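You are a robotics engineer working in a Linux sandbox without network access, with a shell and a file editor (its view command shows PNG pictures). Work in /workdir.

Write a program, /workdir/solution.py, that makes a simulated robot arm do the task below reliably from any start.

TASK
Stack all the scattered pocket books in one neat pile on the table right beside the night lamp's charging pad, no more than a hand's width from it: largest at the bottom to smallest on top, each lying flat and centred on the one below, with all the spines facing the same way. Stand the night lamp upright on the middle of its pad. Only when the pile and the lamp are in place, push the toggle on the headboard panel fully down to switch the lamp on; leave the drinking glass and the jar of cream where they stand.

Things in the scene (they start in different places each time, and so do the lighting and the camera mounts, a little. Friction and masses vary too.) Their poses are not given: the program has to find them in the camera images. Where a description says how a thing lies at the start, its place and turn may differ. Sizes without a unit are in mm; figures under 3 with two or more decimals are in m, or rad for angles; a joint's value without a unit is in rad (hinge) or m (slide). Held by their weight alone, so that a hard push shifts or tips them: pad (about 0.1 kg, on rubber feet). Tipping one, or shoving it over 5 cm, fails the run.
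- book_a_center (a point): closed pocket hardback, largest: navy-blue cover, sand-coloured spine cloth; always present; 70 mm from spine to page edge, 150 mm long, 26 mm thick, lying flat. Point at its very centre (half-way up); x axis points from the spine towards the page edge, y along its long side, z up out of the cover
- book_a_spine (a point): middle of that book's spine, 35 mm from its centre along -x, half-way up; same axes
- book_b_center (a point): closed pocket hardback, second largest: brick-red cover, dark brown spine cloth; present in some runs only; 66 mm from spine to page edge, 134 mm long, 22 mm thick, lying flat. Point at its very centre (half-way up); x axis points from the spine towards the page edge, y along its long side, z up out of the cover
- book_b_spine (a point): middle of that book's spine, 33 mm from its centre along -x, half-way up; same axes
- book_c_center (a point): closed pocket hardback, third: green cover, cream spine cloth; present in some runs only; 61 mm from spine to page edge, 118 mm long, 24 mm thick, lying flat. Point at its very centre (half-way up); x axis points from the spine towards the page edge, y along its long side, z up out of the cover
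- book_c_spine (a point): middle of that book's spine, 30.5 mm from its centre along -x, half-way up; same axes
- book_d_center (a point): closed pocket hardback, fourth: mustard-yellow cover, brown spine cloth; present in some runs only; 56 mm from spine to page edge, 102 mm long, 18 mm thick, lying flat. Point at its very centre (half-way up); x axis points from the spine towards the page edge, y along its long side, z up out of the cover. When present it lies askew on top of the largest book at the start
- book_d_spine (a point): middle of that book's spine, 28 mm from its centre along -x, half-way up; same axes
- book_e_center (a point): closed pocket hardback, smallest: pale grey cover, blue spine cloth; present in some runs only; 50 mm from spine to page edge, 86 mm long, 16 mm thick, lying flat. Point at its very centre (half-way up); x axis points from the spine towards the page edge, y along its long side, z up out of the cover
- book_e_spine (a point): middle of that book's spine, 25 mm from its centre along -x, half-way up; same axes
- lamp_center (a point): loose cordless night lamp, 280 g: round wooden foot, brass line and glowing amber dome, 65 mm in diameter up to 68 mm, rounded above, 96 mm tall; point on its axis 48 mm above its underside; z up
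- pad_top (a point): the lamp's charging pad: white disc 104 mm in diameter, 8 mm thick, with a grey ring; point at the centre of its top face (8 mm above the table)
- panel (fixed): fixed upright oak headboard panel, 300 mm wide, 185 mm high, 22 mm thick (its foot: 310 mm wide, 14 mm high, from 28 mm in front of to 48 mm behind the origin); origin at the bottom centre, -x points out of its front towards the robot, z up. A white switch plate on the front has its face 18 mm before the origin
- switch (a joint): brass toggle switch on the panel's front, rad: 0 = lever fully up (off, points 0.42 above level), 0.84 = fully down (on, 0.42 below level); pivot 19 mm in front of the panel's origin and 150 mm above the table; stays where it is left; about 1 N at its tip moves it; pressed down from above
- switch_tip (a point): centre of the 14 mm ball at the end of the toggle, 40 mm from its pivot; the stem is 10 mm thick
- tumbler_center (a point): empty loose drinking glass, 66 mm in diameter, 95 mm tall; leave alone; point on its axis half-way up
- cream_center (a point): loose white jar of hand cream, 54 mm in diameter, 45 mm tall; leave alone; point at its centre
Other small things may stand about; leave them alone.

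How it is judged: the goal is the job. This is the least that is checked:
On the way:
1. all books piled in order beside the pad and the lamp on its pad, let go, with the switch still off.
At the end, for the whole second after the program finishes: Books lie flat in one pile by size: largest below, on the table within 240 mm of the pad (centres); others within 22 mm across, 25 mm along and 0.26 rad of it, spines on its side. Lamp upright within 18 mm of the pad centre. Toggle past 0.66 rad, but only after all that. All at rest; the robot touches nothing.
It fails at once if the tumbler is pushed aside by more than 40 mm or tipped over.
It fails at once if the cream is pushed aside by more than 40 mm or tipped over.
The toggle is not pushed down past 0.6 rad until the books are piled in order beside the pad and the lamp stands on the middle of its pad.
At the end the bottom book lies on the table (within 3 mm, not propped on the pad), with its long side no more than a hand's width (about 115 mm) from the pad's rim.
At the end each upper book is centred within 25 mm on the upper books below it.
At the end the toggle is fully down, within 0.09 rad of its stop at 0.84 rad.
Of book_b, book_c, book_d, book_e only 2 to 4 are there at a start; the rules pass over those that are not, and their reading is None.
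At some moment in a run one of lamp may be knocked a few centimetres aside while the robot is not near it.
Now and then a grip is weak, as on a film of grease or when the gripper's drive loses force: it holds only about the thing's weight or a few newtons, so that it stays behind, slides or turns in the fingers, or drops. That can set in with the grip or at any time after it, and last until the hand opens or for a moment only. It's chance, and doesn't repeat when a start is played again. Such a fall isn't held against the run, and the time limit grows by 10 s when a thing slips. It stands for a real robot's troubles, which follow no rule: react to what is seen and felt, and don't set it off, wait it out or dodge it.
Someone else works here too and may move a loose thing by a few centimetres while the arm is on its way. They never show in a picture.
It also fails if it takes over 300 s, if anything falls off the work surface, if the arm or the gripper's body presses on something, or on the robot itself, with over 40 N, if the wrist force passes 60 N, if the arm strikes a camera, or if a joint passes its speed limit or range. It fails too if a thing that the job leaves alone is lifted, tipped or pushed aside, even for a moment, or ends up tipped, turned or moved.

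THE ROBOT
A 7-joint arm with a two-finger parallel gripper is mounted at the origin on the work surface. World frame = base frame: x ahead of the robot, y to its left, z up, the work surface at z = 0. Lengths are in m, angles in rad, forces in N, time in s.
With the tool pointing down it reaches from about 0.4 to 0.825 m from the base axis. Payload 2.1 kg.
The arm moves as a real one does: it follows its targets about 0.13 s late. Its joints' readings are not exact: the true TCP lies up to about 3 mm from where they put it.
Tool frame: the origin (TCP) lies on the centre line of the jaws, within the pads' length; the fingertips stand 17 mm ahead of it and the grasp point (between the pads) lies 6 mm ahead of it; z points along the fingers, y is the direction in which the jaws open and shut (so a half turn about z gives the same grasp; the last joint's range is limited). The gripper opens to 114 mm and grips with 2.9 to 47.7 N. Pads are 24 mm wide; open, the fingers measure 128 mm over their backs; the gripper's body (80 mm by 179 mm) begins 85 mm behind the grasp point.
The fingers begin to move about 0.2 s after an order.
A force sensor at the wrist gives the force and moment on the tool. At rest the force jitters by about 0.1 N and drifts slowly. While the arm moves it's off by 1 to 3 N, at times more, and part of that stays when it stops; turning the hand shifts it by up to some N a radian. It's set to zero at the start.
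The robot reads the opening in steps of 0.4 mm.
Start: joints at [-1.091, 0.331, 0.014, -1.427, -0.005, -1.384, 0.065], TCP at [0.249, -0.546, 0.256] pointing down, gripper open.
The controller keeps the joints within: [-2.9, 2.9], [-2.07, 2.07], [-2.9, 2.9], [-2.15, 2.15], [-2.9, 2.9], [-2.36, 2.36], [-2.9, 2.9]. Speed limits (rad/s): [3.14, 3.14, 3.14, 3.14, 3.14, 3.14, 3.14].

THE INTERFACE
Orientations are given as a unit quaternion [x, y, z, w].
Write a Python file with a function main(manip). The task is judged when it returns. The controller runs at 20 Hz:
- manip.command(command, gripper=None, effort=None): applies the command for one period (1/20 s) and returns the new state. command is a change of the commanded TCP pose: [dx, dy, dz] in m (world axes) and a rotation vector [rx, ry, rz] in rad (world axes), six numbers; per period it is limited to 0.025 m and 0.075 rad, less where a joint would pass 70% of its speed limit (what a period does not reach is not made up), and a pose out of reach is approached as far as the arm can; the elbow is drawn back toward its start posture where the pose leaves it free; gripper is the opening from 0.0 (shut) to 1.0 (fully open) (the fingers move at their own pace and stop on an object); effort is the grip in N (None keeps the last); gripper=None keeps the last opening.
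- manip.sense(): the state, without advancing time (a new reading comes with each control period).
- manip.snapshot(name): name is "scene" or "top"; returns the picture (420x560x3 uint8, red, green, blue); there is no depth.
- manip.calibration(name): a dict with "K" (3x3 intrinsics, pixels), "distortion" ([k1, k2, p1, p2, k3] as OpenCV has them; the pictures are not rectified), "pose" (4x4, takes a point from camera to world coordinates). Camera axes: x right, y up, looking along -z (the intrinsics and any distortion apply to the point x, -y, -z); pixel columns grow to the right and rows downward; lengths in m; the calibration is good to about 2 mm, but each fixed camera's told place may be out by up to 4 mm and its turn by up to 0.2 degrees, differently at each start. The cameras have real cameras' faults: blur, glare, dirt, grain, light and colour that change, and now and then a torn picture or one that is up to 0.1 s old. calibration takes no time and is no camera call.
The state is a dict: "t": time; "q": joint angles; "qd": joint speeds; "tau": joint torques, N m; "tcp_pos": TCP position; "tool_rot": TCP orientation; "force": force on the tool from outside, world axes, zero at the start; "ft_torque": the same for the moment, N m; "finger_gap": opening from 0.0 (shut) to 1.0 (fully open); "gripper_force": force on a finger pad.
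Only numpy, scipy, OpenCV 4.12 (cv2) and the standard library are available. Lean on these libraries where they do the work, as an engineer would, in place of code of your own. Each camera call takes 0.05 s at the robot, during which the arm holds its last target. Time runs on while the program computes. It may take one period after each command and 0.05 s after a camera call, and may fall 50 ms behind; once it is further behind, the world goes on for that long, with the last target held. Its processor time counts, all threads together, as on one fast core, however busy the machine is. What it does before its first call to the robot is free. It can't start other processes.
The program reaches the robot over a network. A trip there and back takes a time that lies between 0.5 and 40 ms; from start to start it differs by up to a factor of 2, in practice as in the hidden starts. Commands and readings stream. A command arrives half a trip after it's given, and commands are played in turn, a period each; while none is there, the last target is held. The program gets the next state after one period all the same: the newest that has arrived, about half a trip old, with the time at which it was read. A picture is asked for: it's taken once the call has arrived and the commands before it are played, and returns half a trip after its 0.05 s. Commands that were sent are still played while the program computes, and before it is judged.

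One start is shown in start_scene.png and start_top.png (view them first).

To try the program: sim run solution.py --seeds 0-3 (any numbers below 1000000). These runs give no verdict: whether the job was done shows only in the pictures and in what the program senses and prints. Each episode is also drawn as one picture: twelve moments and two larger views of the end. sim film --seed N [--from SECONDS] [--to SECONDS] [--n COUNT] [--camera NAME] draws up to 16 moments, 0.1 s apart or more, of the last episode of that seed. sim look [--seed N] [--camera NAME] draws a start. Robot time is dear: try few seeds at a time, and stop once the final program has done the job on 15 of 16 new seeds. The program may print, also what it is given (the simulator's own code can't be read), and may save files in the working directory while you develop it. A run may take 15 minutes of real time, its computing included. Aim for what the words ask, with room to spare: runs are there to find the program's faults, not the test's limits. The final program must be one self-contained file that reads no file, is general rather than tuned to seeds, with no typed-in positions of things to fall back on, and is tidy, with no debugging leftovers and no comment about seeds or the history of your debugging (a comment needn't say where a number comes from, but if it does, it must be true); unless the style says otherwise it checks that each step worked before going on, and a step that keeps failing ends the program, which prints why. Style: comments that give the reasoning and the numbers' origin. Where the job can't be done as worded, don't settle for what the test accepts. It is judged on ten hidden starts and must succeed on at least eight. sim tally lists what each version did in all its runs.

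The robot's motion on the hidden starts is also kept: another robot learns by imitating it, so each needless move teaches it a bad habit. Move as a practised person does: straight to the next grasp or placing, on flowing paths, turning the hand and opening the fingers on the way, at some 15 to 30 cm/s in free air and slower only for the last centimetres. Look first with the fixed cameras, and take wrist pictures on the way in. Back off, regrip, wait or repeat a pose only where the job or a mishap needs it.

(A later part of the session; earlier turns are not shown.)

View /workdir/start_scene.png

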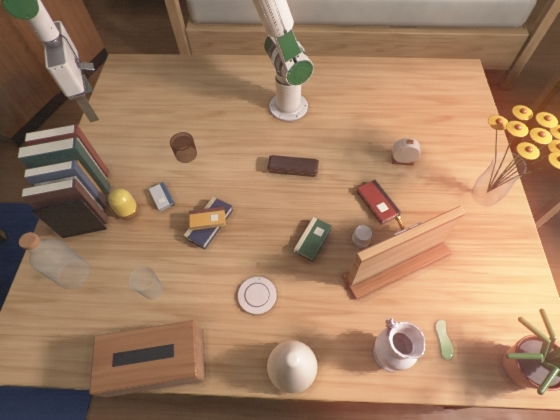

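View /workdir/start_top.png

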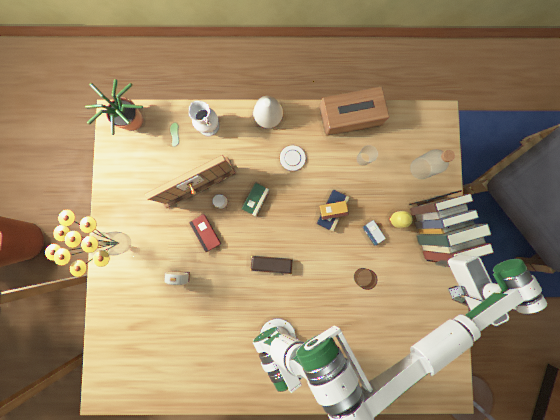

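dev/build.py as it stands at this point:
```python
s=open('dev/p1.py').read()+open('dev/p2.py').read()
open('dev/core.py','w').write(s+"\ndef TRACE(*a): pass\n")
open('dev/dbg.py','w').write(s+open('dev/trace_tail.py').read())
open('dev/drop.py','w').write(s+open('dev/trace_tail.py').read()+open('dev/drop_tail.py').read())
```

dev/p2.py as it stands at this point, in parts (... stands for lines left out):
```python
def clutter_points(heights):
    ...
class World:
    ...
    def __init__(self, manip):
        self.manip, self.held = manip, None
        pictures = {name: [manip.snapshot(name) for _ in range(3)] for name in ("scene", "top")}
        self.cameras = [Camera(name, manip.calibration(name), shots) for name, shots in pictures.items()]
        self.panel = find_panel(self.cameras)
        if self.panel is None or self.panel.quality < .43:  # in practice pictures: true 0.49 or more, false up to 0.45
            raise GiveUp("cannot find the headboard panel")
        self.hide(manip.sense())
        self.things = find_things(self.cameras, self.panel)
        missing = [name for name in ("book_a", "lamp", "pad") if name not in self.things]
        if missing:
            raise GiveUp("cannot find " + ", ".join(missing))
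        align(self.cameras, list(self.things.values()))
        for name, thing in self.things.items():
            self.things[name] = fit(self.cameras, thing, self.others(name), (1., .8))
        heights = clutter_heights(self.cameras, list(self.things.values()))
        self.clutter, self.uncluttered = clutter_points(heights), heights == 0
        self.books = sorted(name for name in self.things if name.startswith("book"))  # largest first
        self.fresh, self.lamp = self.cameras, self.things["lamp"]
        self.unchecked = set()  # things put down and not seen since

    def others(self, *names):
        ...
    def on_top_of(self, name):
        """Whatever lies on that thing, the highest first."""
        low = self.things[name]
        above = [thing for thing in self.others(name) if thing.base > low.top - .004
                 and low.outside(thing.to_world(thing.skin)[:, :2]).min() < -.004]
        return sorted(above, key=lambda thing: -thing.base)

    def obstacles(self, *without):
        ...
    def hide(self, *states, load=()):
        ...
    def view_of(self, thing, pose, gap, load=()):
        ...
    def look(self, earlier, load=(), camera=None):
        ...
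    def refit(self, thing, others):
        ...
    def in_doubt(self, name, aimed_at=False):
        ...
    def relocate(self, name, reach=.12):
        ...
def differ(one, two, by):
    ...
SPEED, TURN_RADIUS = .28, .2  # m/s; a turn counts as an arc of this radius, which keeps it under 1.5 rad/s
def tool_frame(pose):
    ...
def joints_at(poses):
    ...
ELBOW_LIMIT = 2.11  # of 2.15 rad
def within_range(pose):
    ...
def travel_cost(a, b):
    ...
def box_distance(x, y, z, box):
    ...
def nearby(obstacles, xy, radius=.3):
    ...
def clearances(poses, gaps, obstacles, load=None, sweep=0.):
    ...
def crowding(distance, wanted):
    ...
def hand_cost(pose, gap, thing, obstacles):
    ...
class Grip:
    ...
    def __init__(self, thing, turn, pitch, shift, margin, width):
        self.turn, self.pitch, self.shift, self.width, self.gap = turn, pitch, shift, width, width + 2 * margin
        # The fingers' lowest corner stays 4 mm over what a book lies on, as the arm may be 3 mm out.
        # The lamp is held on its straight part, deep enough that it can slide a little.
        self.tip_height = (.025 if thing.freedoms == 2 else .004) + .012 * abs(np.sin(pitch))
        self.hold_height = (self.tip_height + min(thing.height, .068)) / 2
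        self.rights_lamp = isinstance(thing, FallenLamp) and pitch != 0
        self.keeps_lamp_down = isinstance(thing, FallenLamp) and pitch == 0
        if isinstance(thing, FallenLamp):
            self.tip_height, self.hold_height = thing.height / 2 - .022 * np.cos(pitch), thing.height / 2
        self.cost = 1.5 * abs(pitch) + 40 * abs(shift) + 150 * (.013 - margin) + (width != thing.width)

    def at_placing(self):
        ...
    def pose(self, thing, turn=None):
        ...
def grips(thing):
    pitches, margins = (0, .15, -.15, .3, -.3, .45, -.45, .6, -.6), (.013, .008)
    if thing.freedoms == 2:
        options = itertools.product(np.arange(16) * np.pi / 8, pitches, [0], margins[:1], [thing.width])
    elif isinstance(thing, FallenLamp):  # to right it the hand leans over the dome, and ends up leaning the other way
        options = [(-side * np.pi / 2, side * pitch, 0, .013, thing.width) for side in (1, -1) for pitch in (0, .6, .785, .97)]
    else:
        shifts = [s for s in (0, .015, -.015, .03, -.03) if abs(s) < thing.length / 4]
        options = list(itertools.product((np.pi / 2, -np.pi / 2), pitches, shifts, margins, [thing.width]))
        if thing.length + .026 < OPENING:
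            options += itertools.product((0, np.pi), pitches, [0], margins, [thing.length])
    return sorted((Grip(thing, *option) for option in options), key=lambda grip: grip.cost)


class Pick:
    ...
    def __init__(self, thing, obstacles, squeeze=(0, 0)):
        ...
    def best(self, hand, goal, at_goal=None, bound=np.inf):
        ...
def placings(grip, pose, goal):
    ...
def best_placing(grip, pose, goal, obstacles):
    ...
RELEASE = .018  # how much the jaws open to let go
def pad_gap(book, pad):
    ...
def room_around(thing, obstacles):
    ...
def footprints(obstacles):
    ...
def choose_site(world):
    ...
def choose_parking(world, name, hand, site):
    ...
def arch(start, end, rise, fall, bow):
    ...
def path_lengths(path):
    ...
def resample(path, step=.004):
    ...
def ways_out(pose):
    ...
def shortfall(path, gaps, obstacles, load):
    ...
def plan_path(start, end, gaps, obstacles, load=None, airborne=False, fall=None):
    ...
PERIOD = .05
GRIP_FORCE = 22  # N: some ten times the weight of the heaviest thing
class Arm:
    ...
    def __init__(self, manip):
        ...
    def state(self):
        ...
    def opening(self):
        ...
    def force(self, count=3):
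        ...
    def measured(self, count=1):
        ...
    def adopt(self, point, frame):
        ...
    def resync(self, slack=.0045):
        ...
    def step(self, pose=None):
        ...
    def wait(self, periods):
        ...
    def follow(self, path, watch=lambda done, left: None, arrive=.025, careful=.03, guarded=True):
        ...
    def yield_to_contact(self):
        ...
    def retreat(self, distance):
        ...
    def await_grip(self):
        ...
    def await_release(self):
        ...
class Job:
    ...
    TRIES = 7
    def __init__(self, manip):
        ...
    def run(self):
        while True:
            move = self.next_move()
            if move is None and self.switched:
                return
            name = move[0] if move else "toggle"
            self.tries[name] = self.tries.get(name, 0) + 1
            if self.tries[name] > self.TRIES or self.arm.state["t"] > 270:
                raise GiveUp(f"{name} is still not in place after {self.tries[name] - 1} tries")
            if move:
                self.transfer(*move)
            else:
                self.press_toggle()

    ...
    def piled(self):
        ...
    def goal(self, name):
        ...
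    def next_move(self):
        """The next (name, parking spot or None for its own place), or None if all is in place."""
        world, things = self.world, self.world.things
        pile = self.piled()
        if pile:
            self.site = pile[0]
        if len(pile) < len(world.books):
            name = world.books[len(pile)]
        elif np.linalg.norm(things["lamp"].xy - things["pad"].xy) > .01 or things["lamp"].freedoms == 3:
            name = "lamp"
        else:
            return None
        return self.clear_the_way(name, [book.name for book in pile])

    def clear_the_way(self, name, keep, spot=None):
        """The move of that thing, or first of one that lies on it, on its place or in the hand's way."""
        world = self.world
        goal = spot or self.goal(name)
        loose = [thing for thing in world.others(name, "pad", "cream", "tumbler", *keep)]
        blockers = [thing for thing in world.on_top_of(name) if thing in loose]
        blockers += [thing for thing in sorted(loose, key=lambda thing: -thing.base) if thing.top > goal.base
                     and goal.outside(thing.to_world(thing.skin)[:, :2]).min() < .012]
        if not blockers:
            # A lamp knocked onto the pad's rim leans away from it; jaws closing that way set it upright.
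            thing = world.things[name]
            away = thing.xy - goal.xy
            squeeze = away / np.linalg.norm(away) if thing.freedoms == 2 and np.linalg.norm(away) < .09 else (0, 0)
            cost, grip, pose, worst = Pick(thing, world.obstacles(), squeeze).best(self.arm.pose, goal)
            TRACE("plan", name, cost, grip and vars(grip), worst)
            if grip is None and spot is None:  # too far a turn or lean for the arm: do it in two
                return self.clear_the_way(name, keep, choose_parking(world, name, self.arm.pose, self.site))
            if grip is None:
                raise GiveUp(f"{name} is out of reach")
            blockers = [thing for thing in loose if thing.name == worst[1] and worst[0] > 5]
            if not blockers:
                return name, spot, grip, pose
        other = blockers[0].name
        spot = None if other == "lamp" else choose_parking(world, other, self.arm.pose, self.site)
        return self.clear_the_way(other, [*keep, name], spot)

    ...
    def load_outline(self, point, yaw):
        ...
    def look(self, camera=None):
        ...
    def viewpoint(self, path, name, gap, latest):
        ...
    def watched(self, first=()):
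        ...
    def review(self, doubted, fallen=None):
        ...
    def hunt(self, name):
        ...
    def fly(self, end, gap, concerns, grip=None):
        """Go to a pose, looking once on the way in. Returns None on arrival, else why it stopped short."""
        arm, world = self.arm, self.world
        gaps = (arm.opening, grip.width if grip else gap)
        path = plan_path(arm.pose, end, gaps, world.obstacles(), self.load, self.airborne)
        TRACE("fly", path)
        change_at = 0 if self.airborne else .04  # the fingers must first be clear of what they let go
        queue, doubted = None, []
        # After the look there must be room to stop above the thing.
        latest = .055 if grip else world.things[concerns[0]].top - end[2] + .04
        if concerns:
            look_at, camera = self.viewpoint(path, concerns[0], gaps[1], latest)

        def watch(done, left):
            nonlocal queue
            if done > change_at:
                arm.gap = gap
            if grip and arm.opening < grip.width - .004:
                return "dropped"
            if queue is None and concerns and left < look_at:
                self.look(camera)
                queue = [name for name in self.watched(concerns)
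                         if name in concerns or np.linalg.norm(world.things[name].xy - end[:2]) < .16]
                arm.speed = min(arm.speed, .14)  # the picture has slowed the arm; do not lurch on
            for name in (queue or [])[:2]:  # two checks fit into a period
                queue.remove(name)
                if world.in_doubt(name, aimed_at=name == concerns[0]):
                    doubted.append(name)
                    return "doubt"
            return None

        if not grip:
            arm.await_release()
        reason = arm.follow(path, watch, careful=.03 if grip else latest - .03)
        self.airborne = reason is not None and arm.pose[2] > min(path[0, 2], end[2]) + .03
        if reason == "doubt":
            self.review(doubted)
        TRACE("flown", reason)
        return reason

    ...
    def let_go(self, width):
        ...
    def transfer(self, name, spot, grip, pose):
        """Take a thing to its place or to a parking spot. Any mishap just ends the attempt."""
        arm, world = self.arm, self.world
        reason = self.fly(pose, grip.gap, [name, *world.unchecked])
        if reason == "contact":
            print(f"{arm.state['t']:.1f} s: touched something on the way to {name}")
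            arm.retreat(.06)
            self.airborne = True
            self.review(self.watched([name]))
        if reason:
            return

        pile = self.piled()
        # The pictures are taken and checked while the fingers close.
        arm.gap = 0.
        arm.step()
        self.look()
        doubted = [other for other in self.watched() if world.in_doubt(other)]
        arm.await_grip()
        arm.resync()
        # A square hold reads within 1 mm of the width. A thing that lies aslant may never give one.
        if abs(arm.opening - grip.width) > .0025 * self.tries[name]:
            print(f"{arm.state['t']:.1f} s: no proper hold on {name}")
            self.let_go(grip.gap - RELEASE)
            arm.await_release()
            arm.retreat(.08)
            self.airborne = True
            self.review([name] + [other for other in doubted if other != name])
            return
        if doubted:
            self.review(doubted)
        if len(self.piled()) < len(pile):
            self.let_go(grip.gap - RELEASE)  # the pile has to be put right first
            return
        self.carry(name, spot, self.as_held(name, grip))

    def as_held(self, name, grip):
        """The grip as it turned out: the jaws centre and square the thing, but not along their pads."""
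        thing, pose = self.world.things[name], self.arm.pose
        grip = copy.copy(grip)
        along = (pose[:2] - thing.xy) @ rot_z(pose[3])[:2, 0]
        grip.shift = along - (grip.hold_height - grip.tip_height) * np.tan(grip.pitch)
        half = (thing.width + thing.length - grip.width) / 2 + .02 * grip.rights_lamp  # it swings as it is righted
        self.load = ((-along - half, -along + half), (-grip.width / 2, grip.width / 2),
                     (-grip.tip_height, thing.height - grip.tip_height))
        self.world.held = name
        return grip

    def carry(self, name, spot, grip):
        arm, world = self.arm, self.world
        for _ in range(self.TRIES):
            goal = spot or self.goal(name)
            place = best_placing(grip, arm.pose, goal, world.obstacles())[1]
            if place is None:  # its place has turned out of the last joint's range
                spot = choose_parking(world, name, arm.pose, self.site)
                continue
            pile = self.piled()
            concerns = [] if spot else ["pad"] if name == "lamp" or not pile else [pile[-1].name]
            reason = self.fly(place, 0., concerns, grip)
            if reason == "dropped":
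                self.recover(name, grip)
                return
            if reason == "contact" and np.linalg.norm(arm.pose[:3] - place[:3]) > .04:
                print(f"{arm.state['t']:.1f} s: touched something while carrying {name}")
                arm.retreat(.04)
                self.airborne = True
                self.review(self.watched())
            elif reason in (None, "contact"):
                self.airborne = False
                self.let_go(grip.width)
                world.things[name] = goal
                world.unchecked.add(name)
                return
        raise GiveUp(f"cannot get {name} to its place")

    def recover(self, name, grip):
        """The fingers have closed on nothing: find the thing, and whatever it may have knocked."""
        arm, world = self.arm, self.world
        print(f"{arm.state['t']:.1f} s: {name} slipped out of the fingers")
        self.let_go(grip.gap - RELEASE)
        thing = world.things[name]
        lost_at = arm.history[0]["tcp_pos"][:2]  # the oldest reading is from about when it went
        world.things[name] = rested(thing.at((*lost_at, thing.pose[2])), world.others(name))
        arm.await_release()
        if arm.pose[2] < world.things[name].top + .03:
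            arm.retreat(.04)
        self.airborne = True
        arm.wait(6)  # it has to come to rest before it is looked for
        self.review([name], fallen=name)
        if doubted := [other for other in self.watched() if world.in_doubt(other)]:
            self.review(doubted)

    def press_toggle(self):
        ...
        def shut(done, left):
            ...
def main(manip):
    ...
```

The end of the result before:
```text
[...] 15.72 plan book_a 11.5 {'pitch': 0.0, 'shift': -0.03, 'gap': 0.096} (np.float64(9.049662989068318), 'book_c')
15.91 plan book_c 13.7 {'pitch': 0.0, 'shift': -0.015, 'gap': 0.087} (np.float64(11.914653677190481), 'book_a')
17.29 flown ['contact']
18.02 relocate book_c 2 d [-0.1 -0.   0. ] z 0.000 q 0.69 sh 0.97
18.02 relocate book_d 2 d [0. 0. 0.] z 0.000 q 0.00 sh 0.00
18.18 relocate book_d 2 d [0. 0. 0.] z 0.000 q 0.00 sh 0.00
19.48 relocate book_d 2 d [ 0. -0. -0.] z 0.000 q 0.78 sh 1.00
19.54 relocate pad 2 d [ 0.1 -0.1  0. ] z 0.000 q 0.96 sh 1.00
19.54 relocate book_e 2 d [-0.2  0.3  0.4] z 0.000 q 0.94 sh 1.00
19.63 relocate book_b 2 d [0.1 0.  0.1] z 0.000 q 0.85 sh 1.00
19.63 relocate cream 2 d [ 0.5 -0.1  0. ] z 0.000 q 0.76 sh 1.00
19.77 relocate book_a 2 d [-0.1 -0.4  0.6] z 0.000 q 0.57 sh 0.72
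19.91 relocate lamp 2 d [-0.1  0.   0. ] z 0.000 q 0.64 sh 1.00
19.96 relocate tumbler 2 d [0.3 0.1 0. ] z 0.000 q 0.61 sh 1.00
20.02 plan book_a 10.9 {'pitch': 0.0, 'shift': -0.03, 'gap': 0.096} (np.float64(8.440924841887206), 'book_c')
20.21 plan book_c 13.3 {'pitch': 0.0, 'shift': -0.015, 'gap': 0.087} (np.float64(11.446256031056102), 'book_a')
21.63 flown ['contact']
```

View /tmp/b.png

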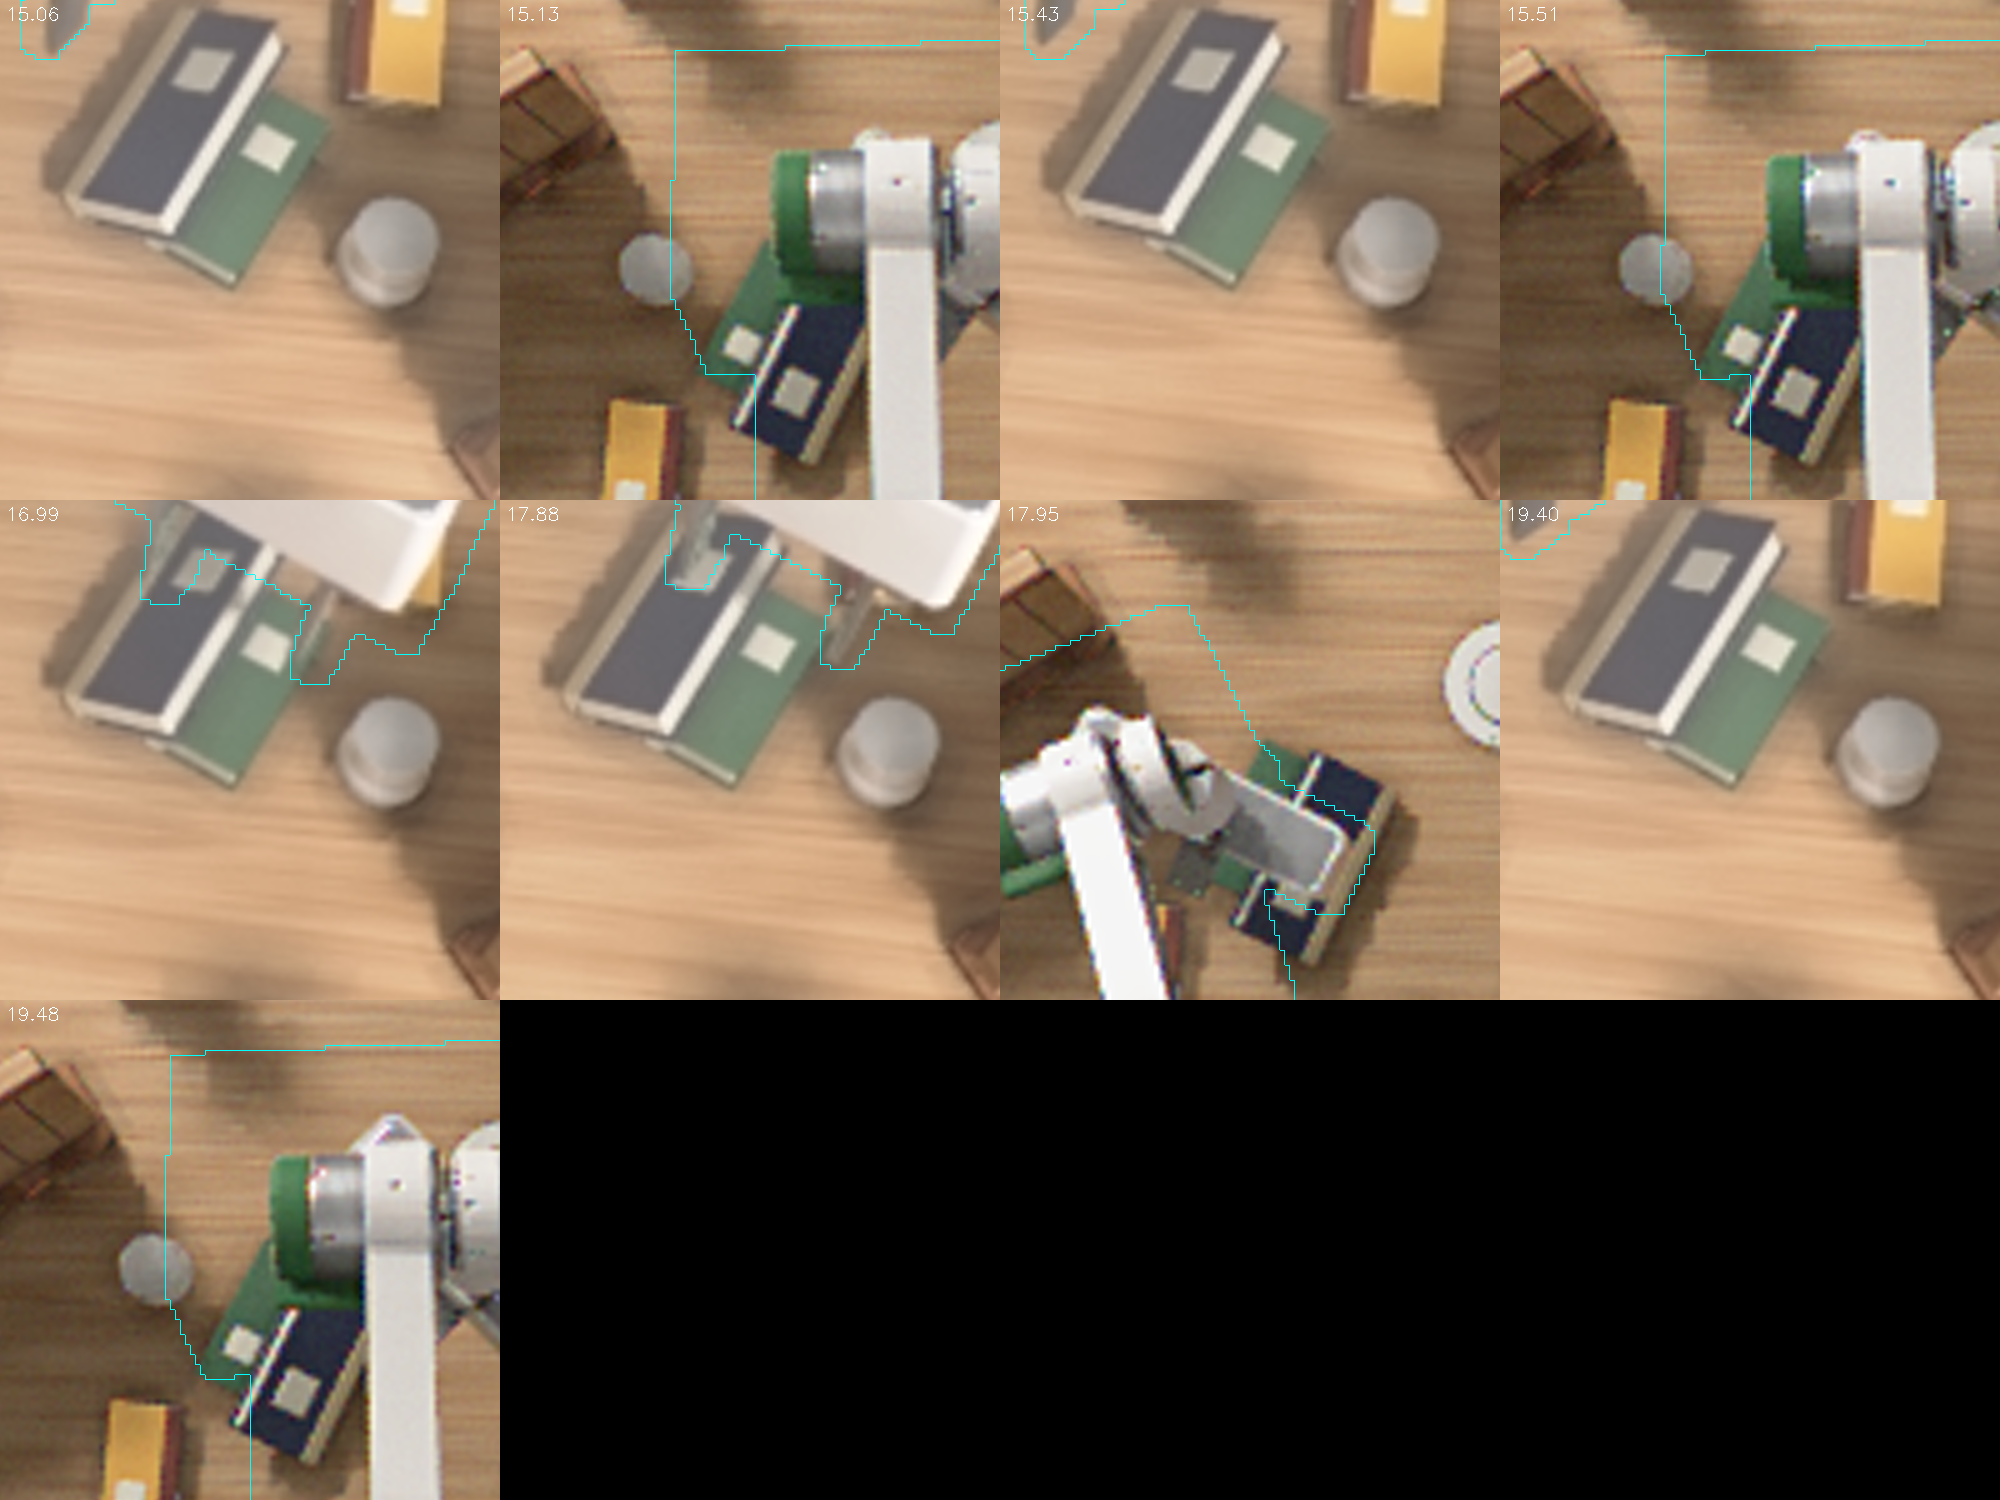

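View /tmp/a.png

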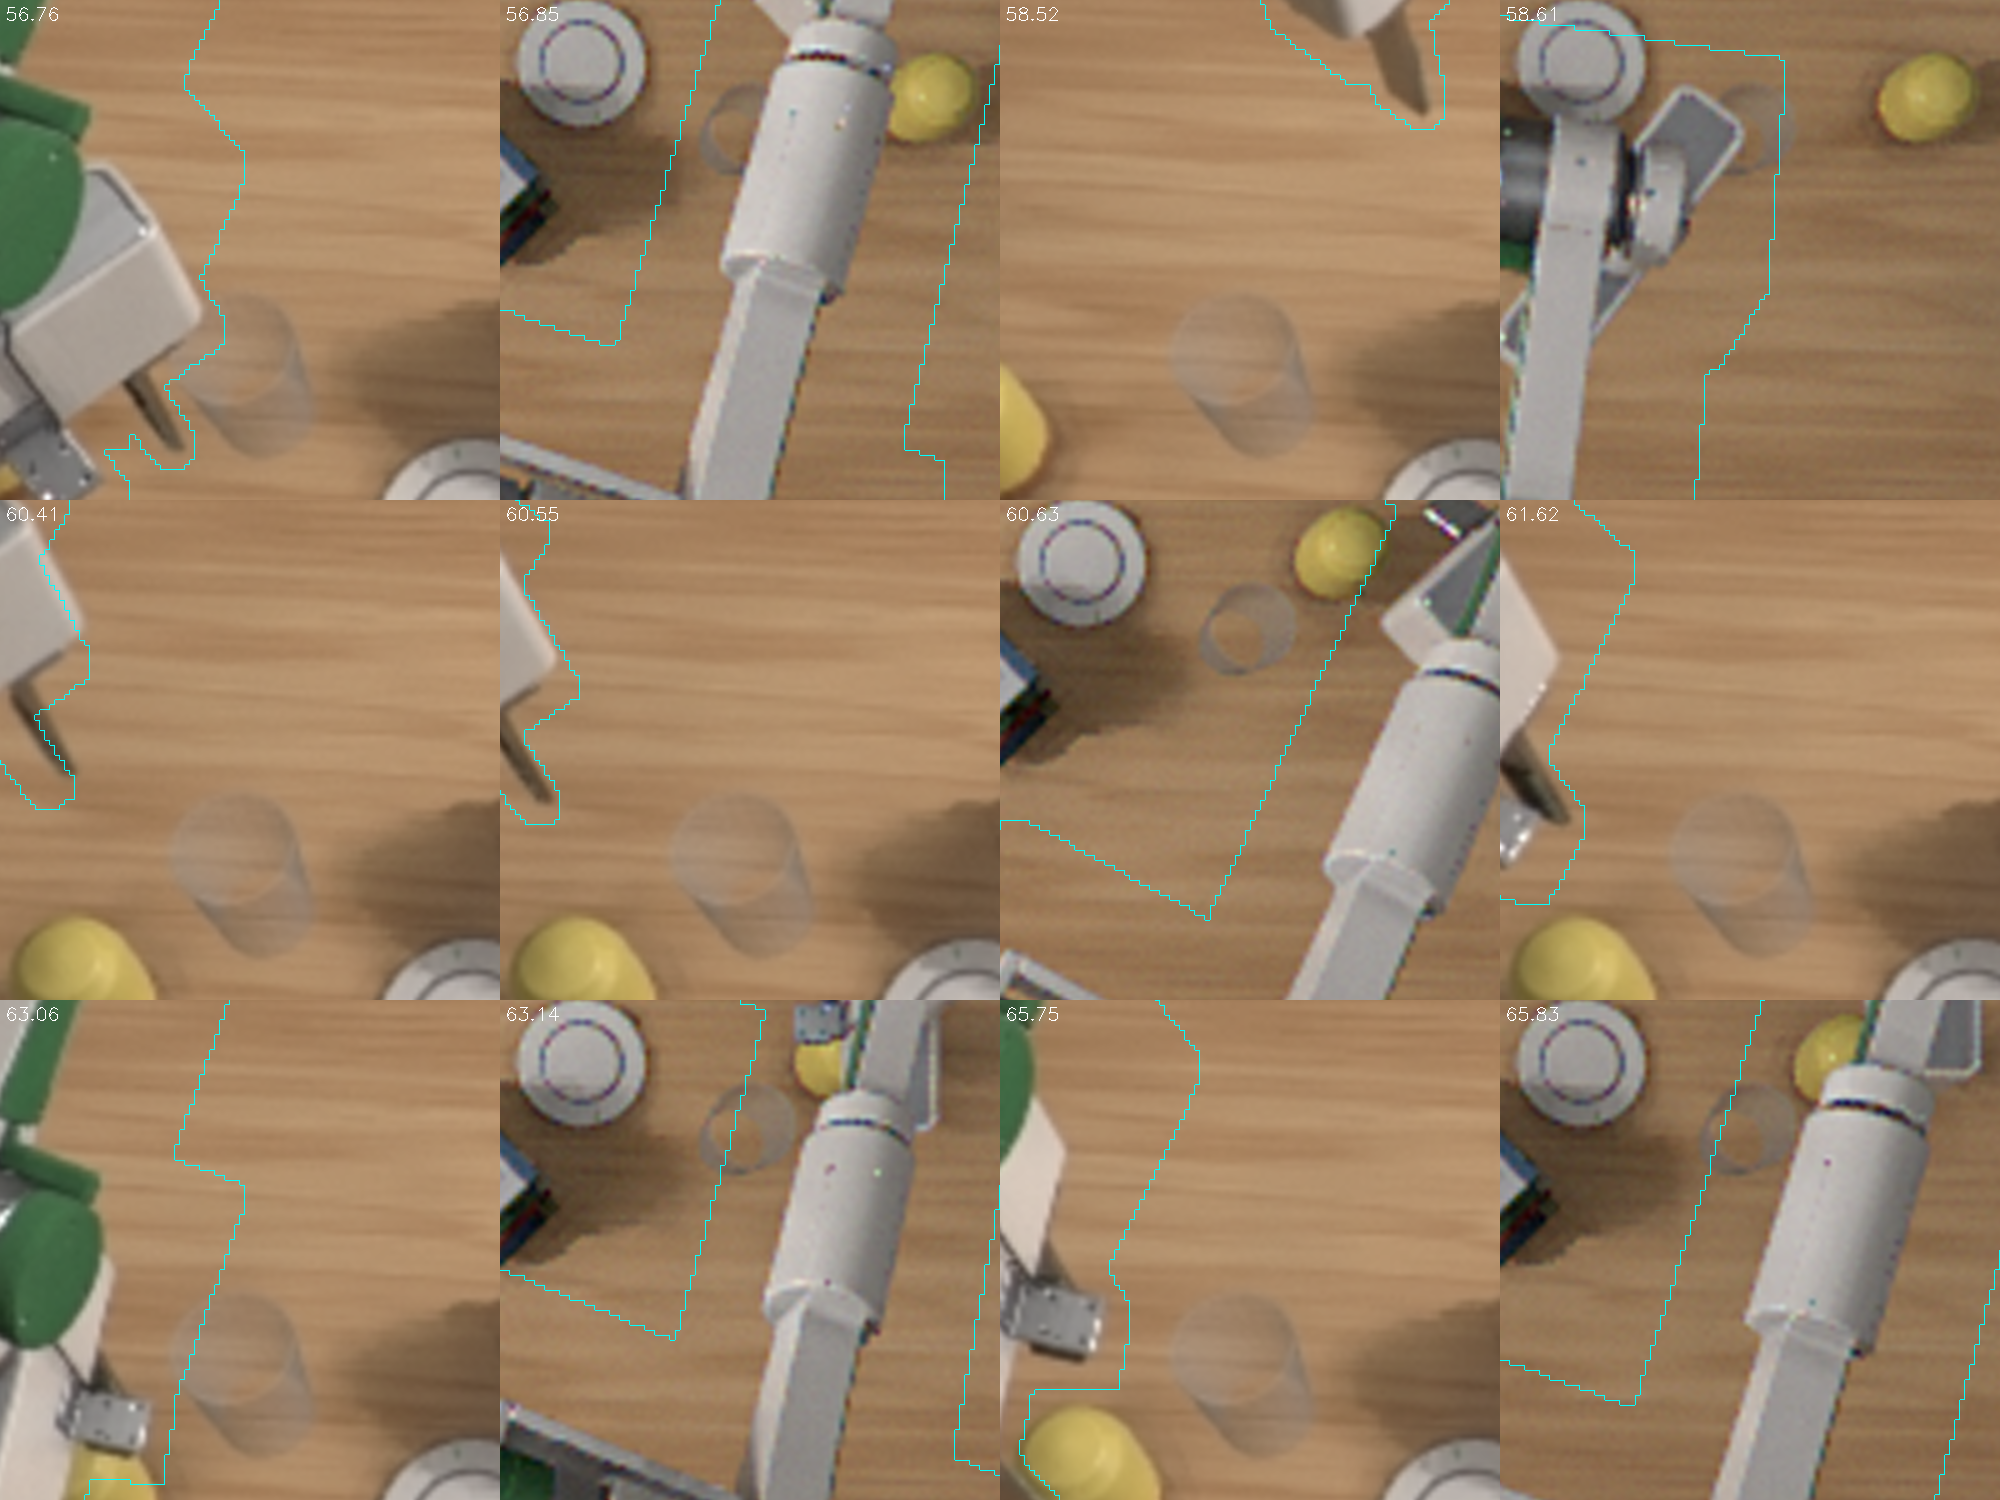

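```bash
cd /workdir; python3 - <<'E'
s=open('dev/p2.py').read()
def rep(a,b):
    global s
    assert s.count(a)>=1,a
    s=s.replace(a,b)
rep("self.manip, self.held = manip, None\n","self.manip, self.held = manip, None\n        self.fallen = set()  # things that have dropped, and so may lean on a neighbour\n")
rep('''if thing.base > low.top - .004
                 and low''','''if (thing.base > low.top - .004 or thing.name in self.fallen and name not in self.fallen and thing.top > low.base)
                 and low''')
rep("shifts = [s for s in (0, .015, -.015, .03, -.03) if abs(s) < thing.length / 4]","shifts = [s for s in .015 * np.arange(-4, 5) if abs(s) < thing.length / 2 - .012]")
rep("40 * abs(shift) +","40 * abs(shift) + 100 * max(abs(shift) - thing.length / 4, 0) +")
rep('''            blockers = [thing for thing in loose if thing.name == worst[1] and worst[0] > 5]
            if not blockers:
                return name, spot, grip, pose
''','''            blockers = [other for other in loose if other.name == worst[1] and worst[0] > 5
                        and thing not in world.on_top_of(other.name)]
            if not blockers:
                stuck = worst[0] > 6.5 and worst[1] != "clutter" and name != "lamp"
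                return name, spot, None if stuck else grip, pose
''')
rep('''            if move:
                self.transfer(*move)
''','''            if move and move[2]:
                self.transfer(*move)
            elif move:
                self.slide_free(name)
''')
rep('"""The next (name, parking spot or None for its own place), or None if all is in place."""','''"""None if all is in place, else (name, spot, grip, pose).

        spot is None for the thing's own place; grip is None if there is no room for the fingers.
        """''')
rep("        self.world.held = name\n","        self.world.held = name\n        self.world.fallen.discard(name)\n")
rep("        thing = world.things[name]\n        lost_at","        world.fallen.add(name)\n        thing = world.things[name]\n        lost_at")
rep("> .0025 * self.tries[name]:","> (.012 if name in world.fallen else .0025 * self.tries[name]):")
rep("careful=.03 if grip else latest - .03)","careful=(.03 if grip else latest - .03) + .03 * bool(world.fallen))")
rep('''    def hunt(''','''    def review_all(self, *names, fallen=None):
        """After a mishap: find these things, then whatever else has been knocked."""
        self.review(names, fallen)
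        if doubted := [name for name in self.watched() if name not in names and self.world.in_doubt(name)]:
            self.review(doubted)

    def hunt(''')
rep("self.review(self.watched([name]))","self.review_all(name)")
rep("self.review([name] + [other for other in doubted if other != name])","self.review_all(name)")
rep("self.review(self.watched())","self.review_all()")
rep('''        self.review([name], fallen=name)
        if doubted := [other for other in self.watched() if world.in_doubt(other)]:
            self.review(doubted)
''','''        self.review_all(name, fallen=name)

    def slide_free(self, name):
        """Push a book 5 cm along its length with the shut fingers, to get it off or away from a neighbour."""
        arm, world = self.arm, self.world
        book, obstacles, options = world.things[name], world.obstacles(name), []
        room = room_around(book, obstacles)
        for side, turn in itertools.product((1, -1), (0, np.pi)):
            way = side * rot_z(book.pose[2])[:2, 1]
            start = within_range([*(book.xy - way * (book.length / 2 + .022)), book.base + .008, book.pose[2] + turn, 0])
            end = start is not None and within_range(start + (*(.065 * way), 0, 0, 0))
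            after = room_around(book.at(book.pose + (*(.05 * way), 0)), obstacles)
            if start is not None and end is not None and all(after[k] > min(room[k] - .003, .015) or room[k] < 0 for k in room):
                cost = hand_cost(start, 0, book, obstacles)[0] + hand_cost(end, 0, book, obstacles)[0]
                options.append((cost + travel_cost(arm.pose, start), start, end))
        if not options:
            raise GiveUp(f"there is no room to grip {name} or to push it free")
        _, start, end = min(options, key=lambda option: option[0])
        print(f"{arm.state['t']:.1f} s: pushing {name} free")
        arm.await_release()
        if not self.airborne:
            arm.retreat(.05)
        arm.gap, self.airborne = 0., True
        arm.await_grip()
        if not arm.follow(plan_path(arm.pose, start, (0, 0), world.obstacles(), airborne=True), careful=.06):
            arm.follow(resample(np.array([start, end])), careful=1.)
        arm.retreat(.07)
        self.review_all(name, fallen=name)
''')
rep('''        arm.await_release()
        if not self.airborne:
            arm.retreat(.05)''','''        arm.await_release()
        if not self.airborne:
            arm.retreat(.05)''')
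rep("        change_at = 0 if self.airborne else .04  # the fingers must first be clear of what they let go\n","        change_at = 0 if self.airborne else .04  # the fingers must first be clear of what they let go\n")
rep('''            if done > change_at:
                arm.gap = gap
''','''            if done > change_at:
                arm.gap = gap
            if not grip and left < latest + .01 and arm.opening < gap - .015:
                return "shut"  # a short way in from a push or the toggle
''')
rep('''        if reason == "doubt":
            self.review(doubted)
''','''        if reason == "doubt":
            self.review(doubted)
        elif reason == "shut":
            arm.await_release()
''')
open('dev/p2.py','w').write(s)
E
python3 dev/build.py; python3 dev/an.py 1801d759 62 66 >/dev/null; sim run dev/drop.py --seeds 12,2
```

View /tmp/p.png

```text
seed 12: ran (79.97 s, 4.08 s of it while the program computed)
  peaks (forces smoothed over 0.04 s; joint_speed as a share of its limit): {'wrist_N': 13.22, 'joint_speed': 0.51}; upsets: ['lamp knocked at 12.0 s']
  printed:
    12.7 s: book_a slipped out of the fingers
    15.5 s: book_a is 57 mm from where it was expected
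    15.5 s: lamp is 36 mm from where it was expected
    43.8 s: book_e slipped out of the fingers
    44.8 s: book_e is 22 mm from where it was expected
    55.1 s: lamp slipped out of the fingers
    58.0 s: lamp is 115 mm from where it was expected
    66.2 s: lamp is 32 mm from where it was expected
    done: books piled, lamp on its pad, switch on
    KEY 16fb7b8f
seed 2: ran (48.38 s, 4.15 s of it while the program computed)
  peaks (forces smoothed over 0.04 s; joint_speed as a share of its limit): {'wrist_N': 24.06, 'joint_speed': 0.33}; upsets: ['pad was moved 19 mm at 16.1 s']
  printed:
    6.1 s: book_d slipped out of the fingers
    16.6 s: pad is 17 mm from where it was expected
    17.4 s: book_a slipped out of the fingers
    20.4 s: book_a is 14 mm from where it was expected
    26.2 s: book_c slipped out of the fingers
    28.5 s: book_c is 24 mm from where it was expected
    gave up: book_c is still not in place after 7 tries
    KEY 1664e065
seed 2 drawn, picture: /workdir/pics/film_63_2.png
seed 12 drawn, picture: /workdir/pics/film_63_12.png
2 run
```

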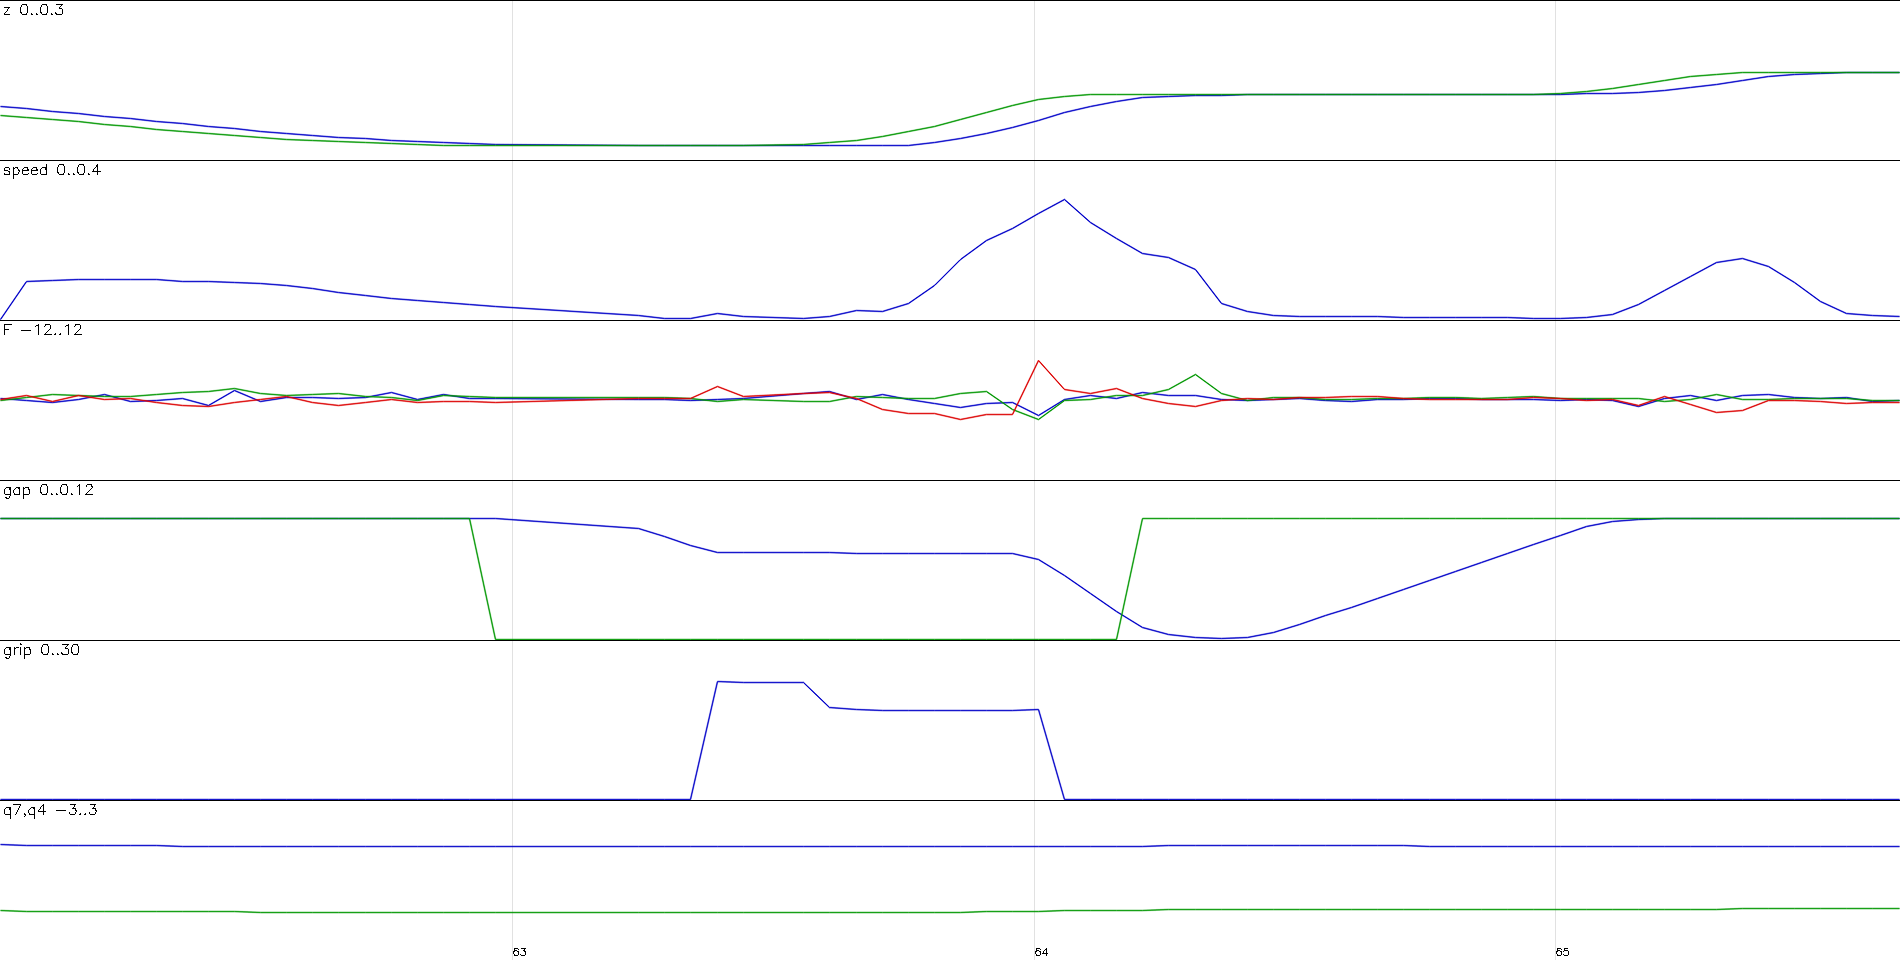

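```bash
cd /workdir; export OMP_NUM_THREADS=1; wc dev/p1.py dev/p2.py; python3 dev/an.py 1664e065 24 48 | head -150; cat dev/drop_tail.py dev/build.py
```

```bash
cd /workdir; cat dev/p2.py | head -c 29000
```

```bash
cd /workdir; cat dev/p2.py | tail -c +29001 | head -c 29500
```

```text
  640  4278 33968 dev/p1.py
 1038  7009 56045 dev/p2.py
 1678 11287 90013 total
24.12 offset [array([ 0., -0.,  0.]), array([-0.   , -0.001, -0.   ])]
24.12 path [np.float64(-0.002), np.float64(0.08091030264368465), np.float64(0.08091030264368465), (0, 0, 0, 1), 2]
25.96 doubt book_a 1 d [-0.5  0.2 -0.5] z 0.000 q 0.81 sh 0.70
25.96 doubt book_d 1 d [-0.4  0.1 -0.4] z 0.000 q 0.78 sh 1.00
26.16 off [np.float64(0.005373042645130629)]
26.16 flown ['dropped']
27.32 relocate book_c 2 d [-10.3 -21.7  -6.8] z 0.000 q 0.75 sh 0.46
27.32 path [np.float64(-0.030479153990745543), 0.0, 0.01, (0, 0, 0, 0), 1]
28.47 off [np.float64(0.0026253546546126222)]
28.81 relocate book_c 2 d [-12.2 -21.2  -6.5] z 0.000 q 0.36 sh 1.00
28.81 doubt book_d 2 d [-0.4 -0.2 -0.2] z 0.000 q 0.78 sh 1.00
28.81 doubt cream 2 d [-0.2 -0.   0. ] z 0.000 q 0.91 sh 1.00
28.81 doubt pad 2 d [ 0.1 -0.1  0. ] z 0.000 q 0.93 sh 1.00
28.81 doubt book_a 2 d [-0.5 -0.3  0.1] z 0.000 q 0.77 sh 1.00
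28.81 doubt book_e 2 d [-0.3 -0.3 -0.8] z 0.000 q 0.79 sh 1.00
28.81 doubt lamp 2 d [ 1.3 -0.4  0. ] z 0.000 q 0.63 sh 1.00
28.81 doubt tumbler 2 d [-0.2 -0.9  0. ] z 0.000 q 0.55 sh 1.00
28.81 plan book_c 2.2 {'pitch': 0.0, 'shift': -0.015, 'gap': 0.087} (np.float64(0.5350188898607925), 'book_a')
28.86 path [np.float64(-0.0035645589232444763), 0.0, np.float64(0.0628668350892257), (0, 0, 0, 0), 1]
30.09 doubt book_c 1 d [-6.6  0.9  0.7] z 0.000 q 0.21 sh 0.90
30.14 off [np.float64(0.002624950708009901)]
30.35 relocate book_c 2 d [ -5.9   1.2 178.6] z 0.000 q 0.27 sh 0.86
30.45 relocate book_c 2 d [ -5.9   1.2 178.6] z 0.000 q 0.27 sh 0.86
30.45 path [np.float64(-0.013324397802352905), 0.0, 0.01, (0, 0, 0, 0), 1]
31.65 off [np.float64(0.0035011582672893607)]
31.91 relocate book_c 2 d [ 0.1  0.1 -0.1] z 0.000 q 0.35 sh 0.97
31.91 flown ['doubt']
31.91 plan book_c 2.2 {'pitch': 0.0, 'shift': -0.015, 'gap': 0.087} (np.float64(0.6040215610842739), 'book_a')
31.91 path [np.float64(-0.00346406139433384), 0.0, np.float64(0.06285991963025717), (0, 0, 0, 0), 1]
33.03 doubt book_c 1 d [-6.1  1.   0.7] z 0.000 q 0.21 sh 0.93
33.08 off [np.float64(0.0034011125091178095)]
33.30 relocate book_c 2 d [ -6.1   1.1 178.2] z 0.000 q 0.28 sh 0.87
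33.41 relocate book_c 2 d [ -6.1   1.1 178.2] z 0.000 q 0.28 sh 0.87
33.41 path [np.float64(-0.013814486563205719), 0.0, 0.01, (0, 0, 0, 0), 1]
34.61 off [np.float64(0.0037432756685081094)]
34.89 relocate book_c 2 d [-0.5  0.1 -0.3] z 0.000 q 0.34 sh 0.98
34.89 flown ['doubt']
34.89 plan book_c 2.1 {'pitch': 0.0, 'shift': -0.015, 'gap': 0.087} (np.float64(0.5368178052033044), 'book_a')
34.89 path [np.float64(-0.0035618323832750324), 0.0, np.float64(0.06283335265959404), (0, 0, 0, 0), 1]
36.02 doubt book_c 1 d [-5.3  1.1  1.1] z 0.000 q 0.21 sh 0.92
36.07 off [np.float64(0.0034813471945610583)]
36.28 relocate book_c 2 d [ -5.7   0.8 178.6] z 0.000 q 0.28 sh 0.86
36.41 relocate book_c 2 d [ -5.7   0.8 178.6] z 0.000 q 0.28 sh 0.86
36.41 path [np.float64(-0.013731925189495089), 0.0, 0.01, (0, 0, 0, 0), 1]
37.61 off [np.float64(0.003757996206695348)]
37.92 relocate book_c 2 d [ 0.2 -0.1 -0. ] z 0.000 q 0.35 sh 0.98
37.92 flown ['doubt']
37.92 plan book_c 2.2 {'pitch': 0.0, 'shift': -0.015, 'gap': 0.087} (np.float64(0.5678338270418499), 'book_a')
37.92 path [np.float64(-0.0035157516598701482), 0.0, np.float64(0.06284493888710091), (0, 0, 0, 0), 1]
39.10 doubt book_c 1 d [-6.2  1.   0.8] z 0.000 q 0.21 sh 0.92
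39.15 off [np.float64(0.003478495870346683)]
39.36 relocate book_c 2 d [ -5.7   0.9 178.8] z 0.000 q 0.27 sh 0.86
39.48 relocate book_c 2 d [ -5.7   0.9 178.8] z 0.000 q 0.27 sh 0.86
39.48 path [np.float64(-0.013697801530361178), 0.0, 0.01, (0, 0, 0, 0), 1]
40.68 off [np.float64(0.0037974538588272985)]
40.93 relocate book_c 2 d [ 0.2 -0.   0.2] z 0.000 q 0.35 sh 0.98
40.93 flown ['doubt']
40.93 plan book_c 2.2 {'pitch': 0.0, 'shift': -0.015, 'gap': 0.087} (np.float64(0.5766042939063468), 'book_a')
40.93 path [np.float64(-0.003503026813268662), 0.0, np.float64(0.06285640880504717), (0, 0, 0, 0), 1]
42.07 doubt book_c 1 d [-6.1  1.1  0.6] z 0.000 q 0.21 sh 0.91
42.12 off [np.float64(0.00339539377925759)]
42.27 relocate book_c 2 d [ -6.1   1.2 178.5] z 0.000 q 0.27 sh 0.86
42.42 relocate book_c 2 d [ -6.1   1.2 178.5] z 0.000 q 0.27 sh 0.86
42.42 path [np.float64(-0.013680544495582581), 0.0, 0.01, (0, 0, 0, 0), 1]
43.62 off [np.float64(0.003799757166639338)]
43.92 relocate book_c 2 d [-0.2 -0.  -0.2] z 0.000 q 0.35 sh 0.98
43.92 flown ['doubt']
43.92 plan book_c 2.2 {'pitch': 0.0, 'shift': -0.015, 'gap': 0.087} (np.float64(0.5500355096436057), 'book_a')
43.92 path [np.float64(-0.003541983291506768), 0.0, np.float64(0.06284756057275341), (0, 0, 0, 0), 1]
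45.05 doubt book_c 1 d [-5.9  1.1  0.8] z 0.000 q 0.21 sh 0.92
45.10 off [np.float64(0.0034673959954639173)]
45.32 relocate book_c 2 d [ -5.7   1.  178.5] z 0.000 q 0.28 sh 0.86
45.43 relocate book_c 2 d [ -5.7   1.  178.5] z 0.000 q 0.28 sh 0.86
45.43 path [np.float64(-0.01371946483850479), 0.0, 0.01, (0, 0, 0, 0), 1]
46.63 off [np.float64(0.0037956562470482613)]
46.92 relocate book_c 2 d [-0.2 -0.1  0.2] z 0.000 q 0.34 sh 0.98
46.92 flown ['doubt']
46.92 plan book_c 2.1 {'pitch': 0.0, 'shift': -0.015, 'gap': 0.087} (np.float64(0.4572088332991891), 'book_a')

# test rig only: opens the jaws in mid-carry to exercise the recovery
DROPS={'lamp':.85,'book_a':1.2,'book_c':1.3,'book_e':1.2}
_ah=Job.as_held;_D=[None]
def as_held(self,name,grip):
    if name in DROPS: _D[0]=(self.arm.state['t']+DROPS.pop(name),grip.width)
    return _ah(self,name,grip)
Job.as_held=as_held
def command(s,c,gripper=None,effort=None):
    if _D[0] and 0<s.m.sense()['t']-_D[0][0]<.2: gripper=(_D[0][1]+.012)/OPENING
    return s.m.command(c,gripper=gripper,effort=effort)
Wrap.command=command
s=open('dev/p1.py').read()+open('dev/p2.py').read()
open('dev/core.py','w').write(s+"\ndef TRACE(*a): pass\n")
open('dev/dbg.py','w').write(s+open('dev/trace_tail.py').read())
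open('dev/drop.py','w').write(s+open('dev/trace_tail.py').read()+open('dev/drop_tail.py').read())
```

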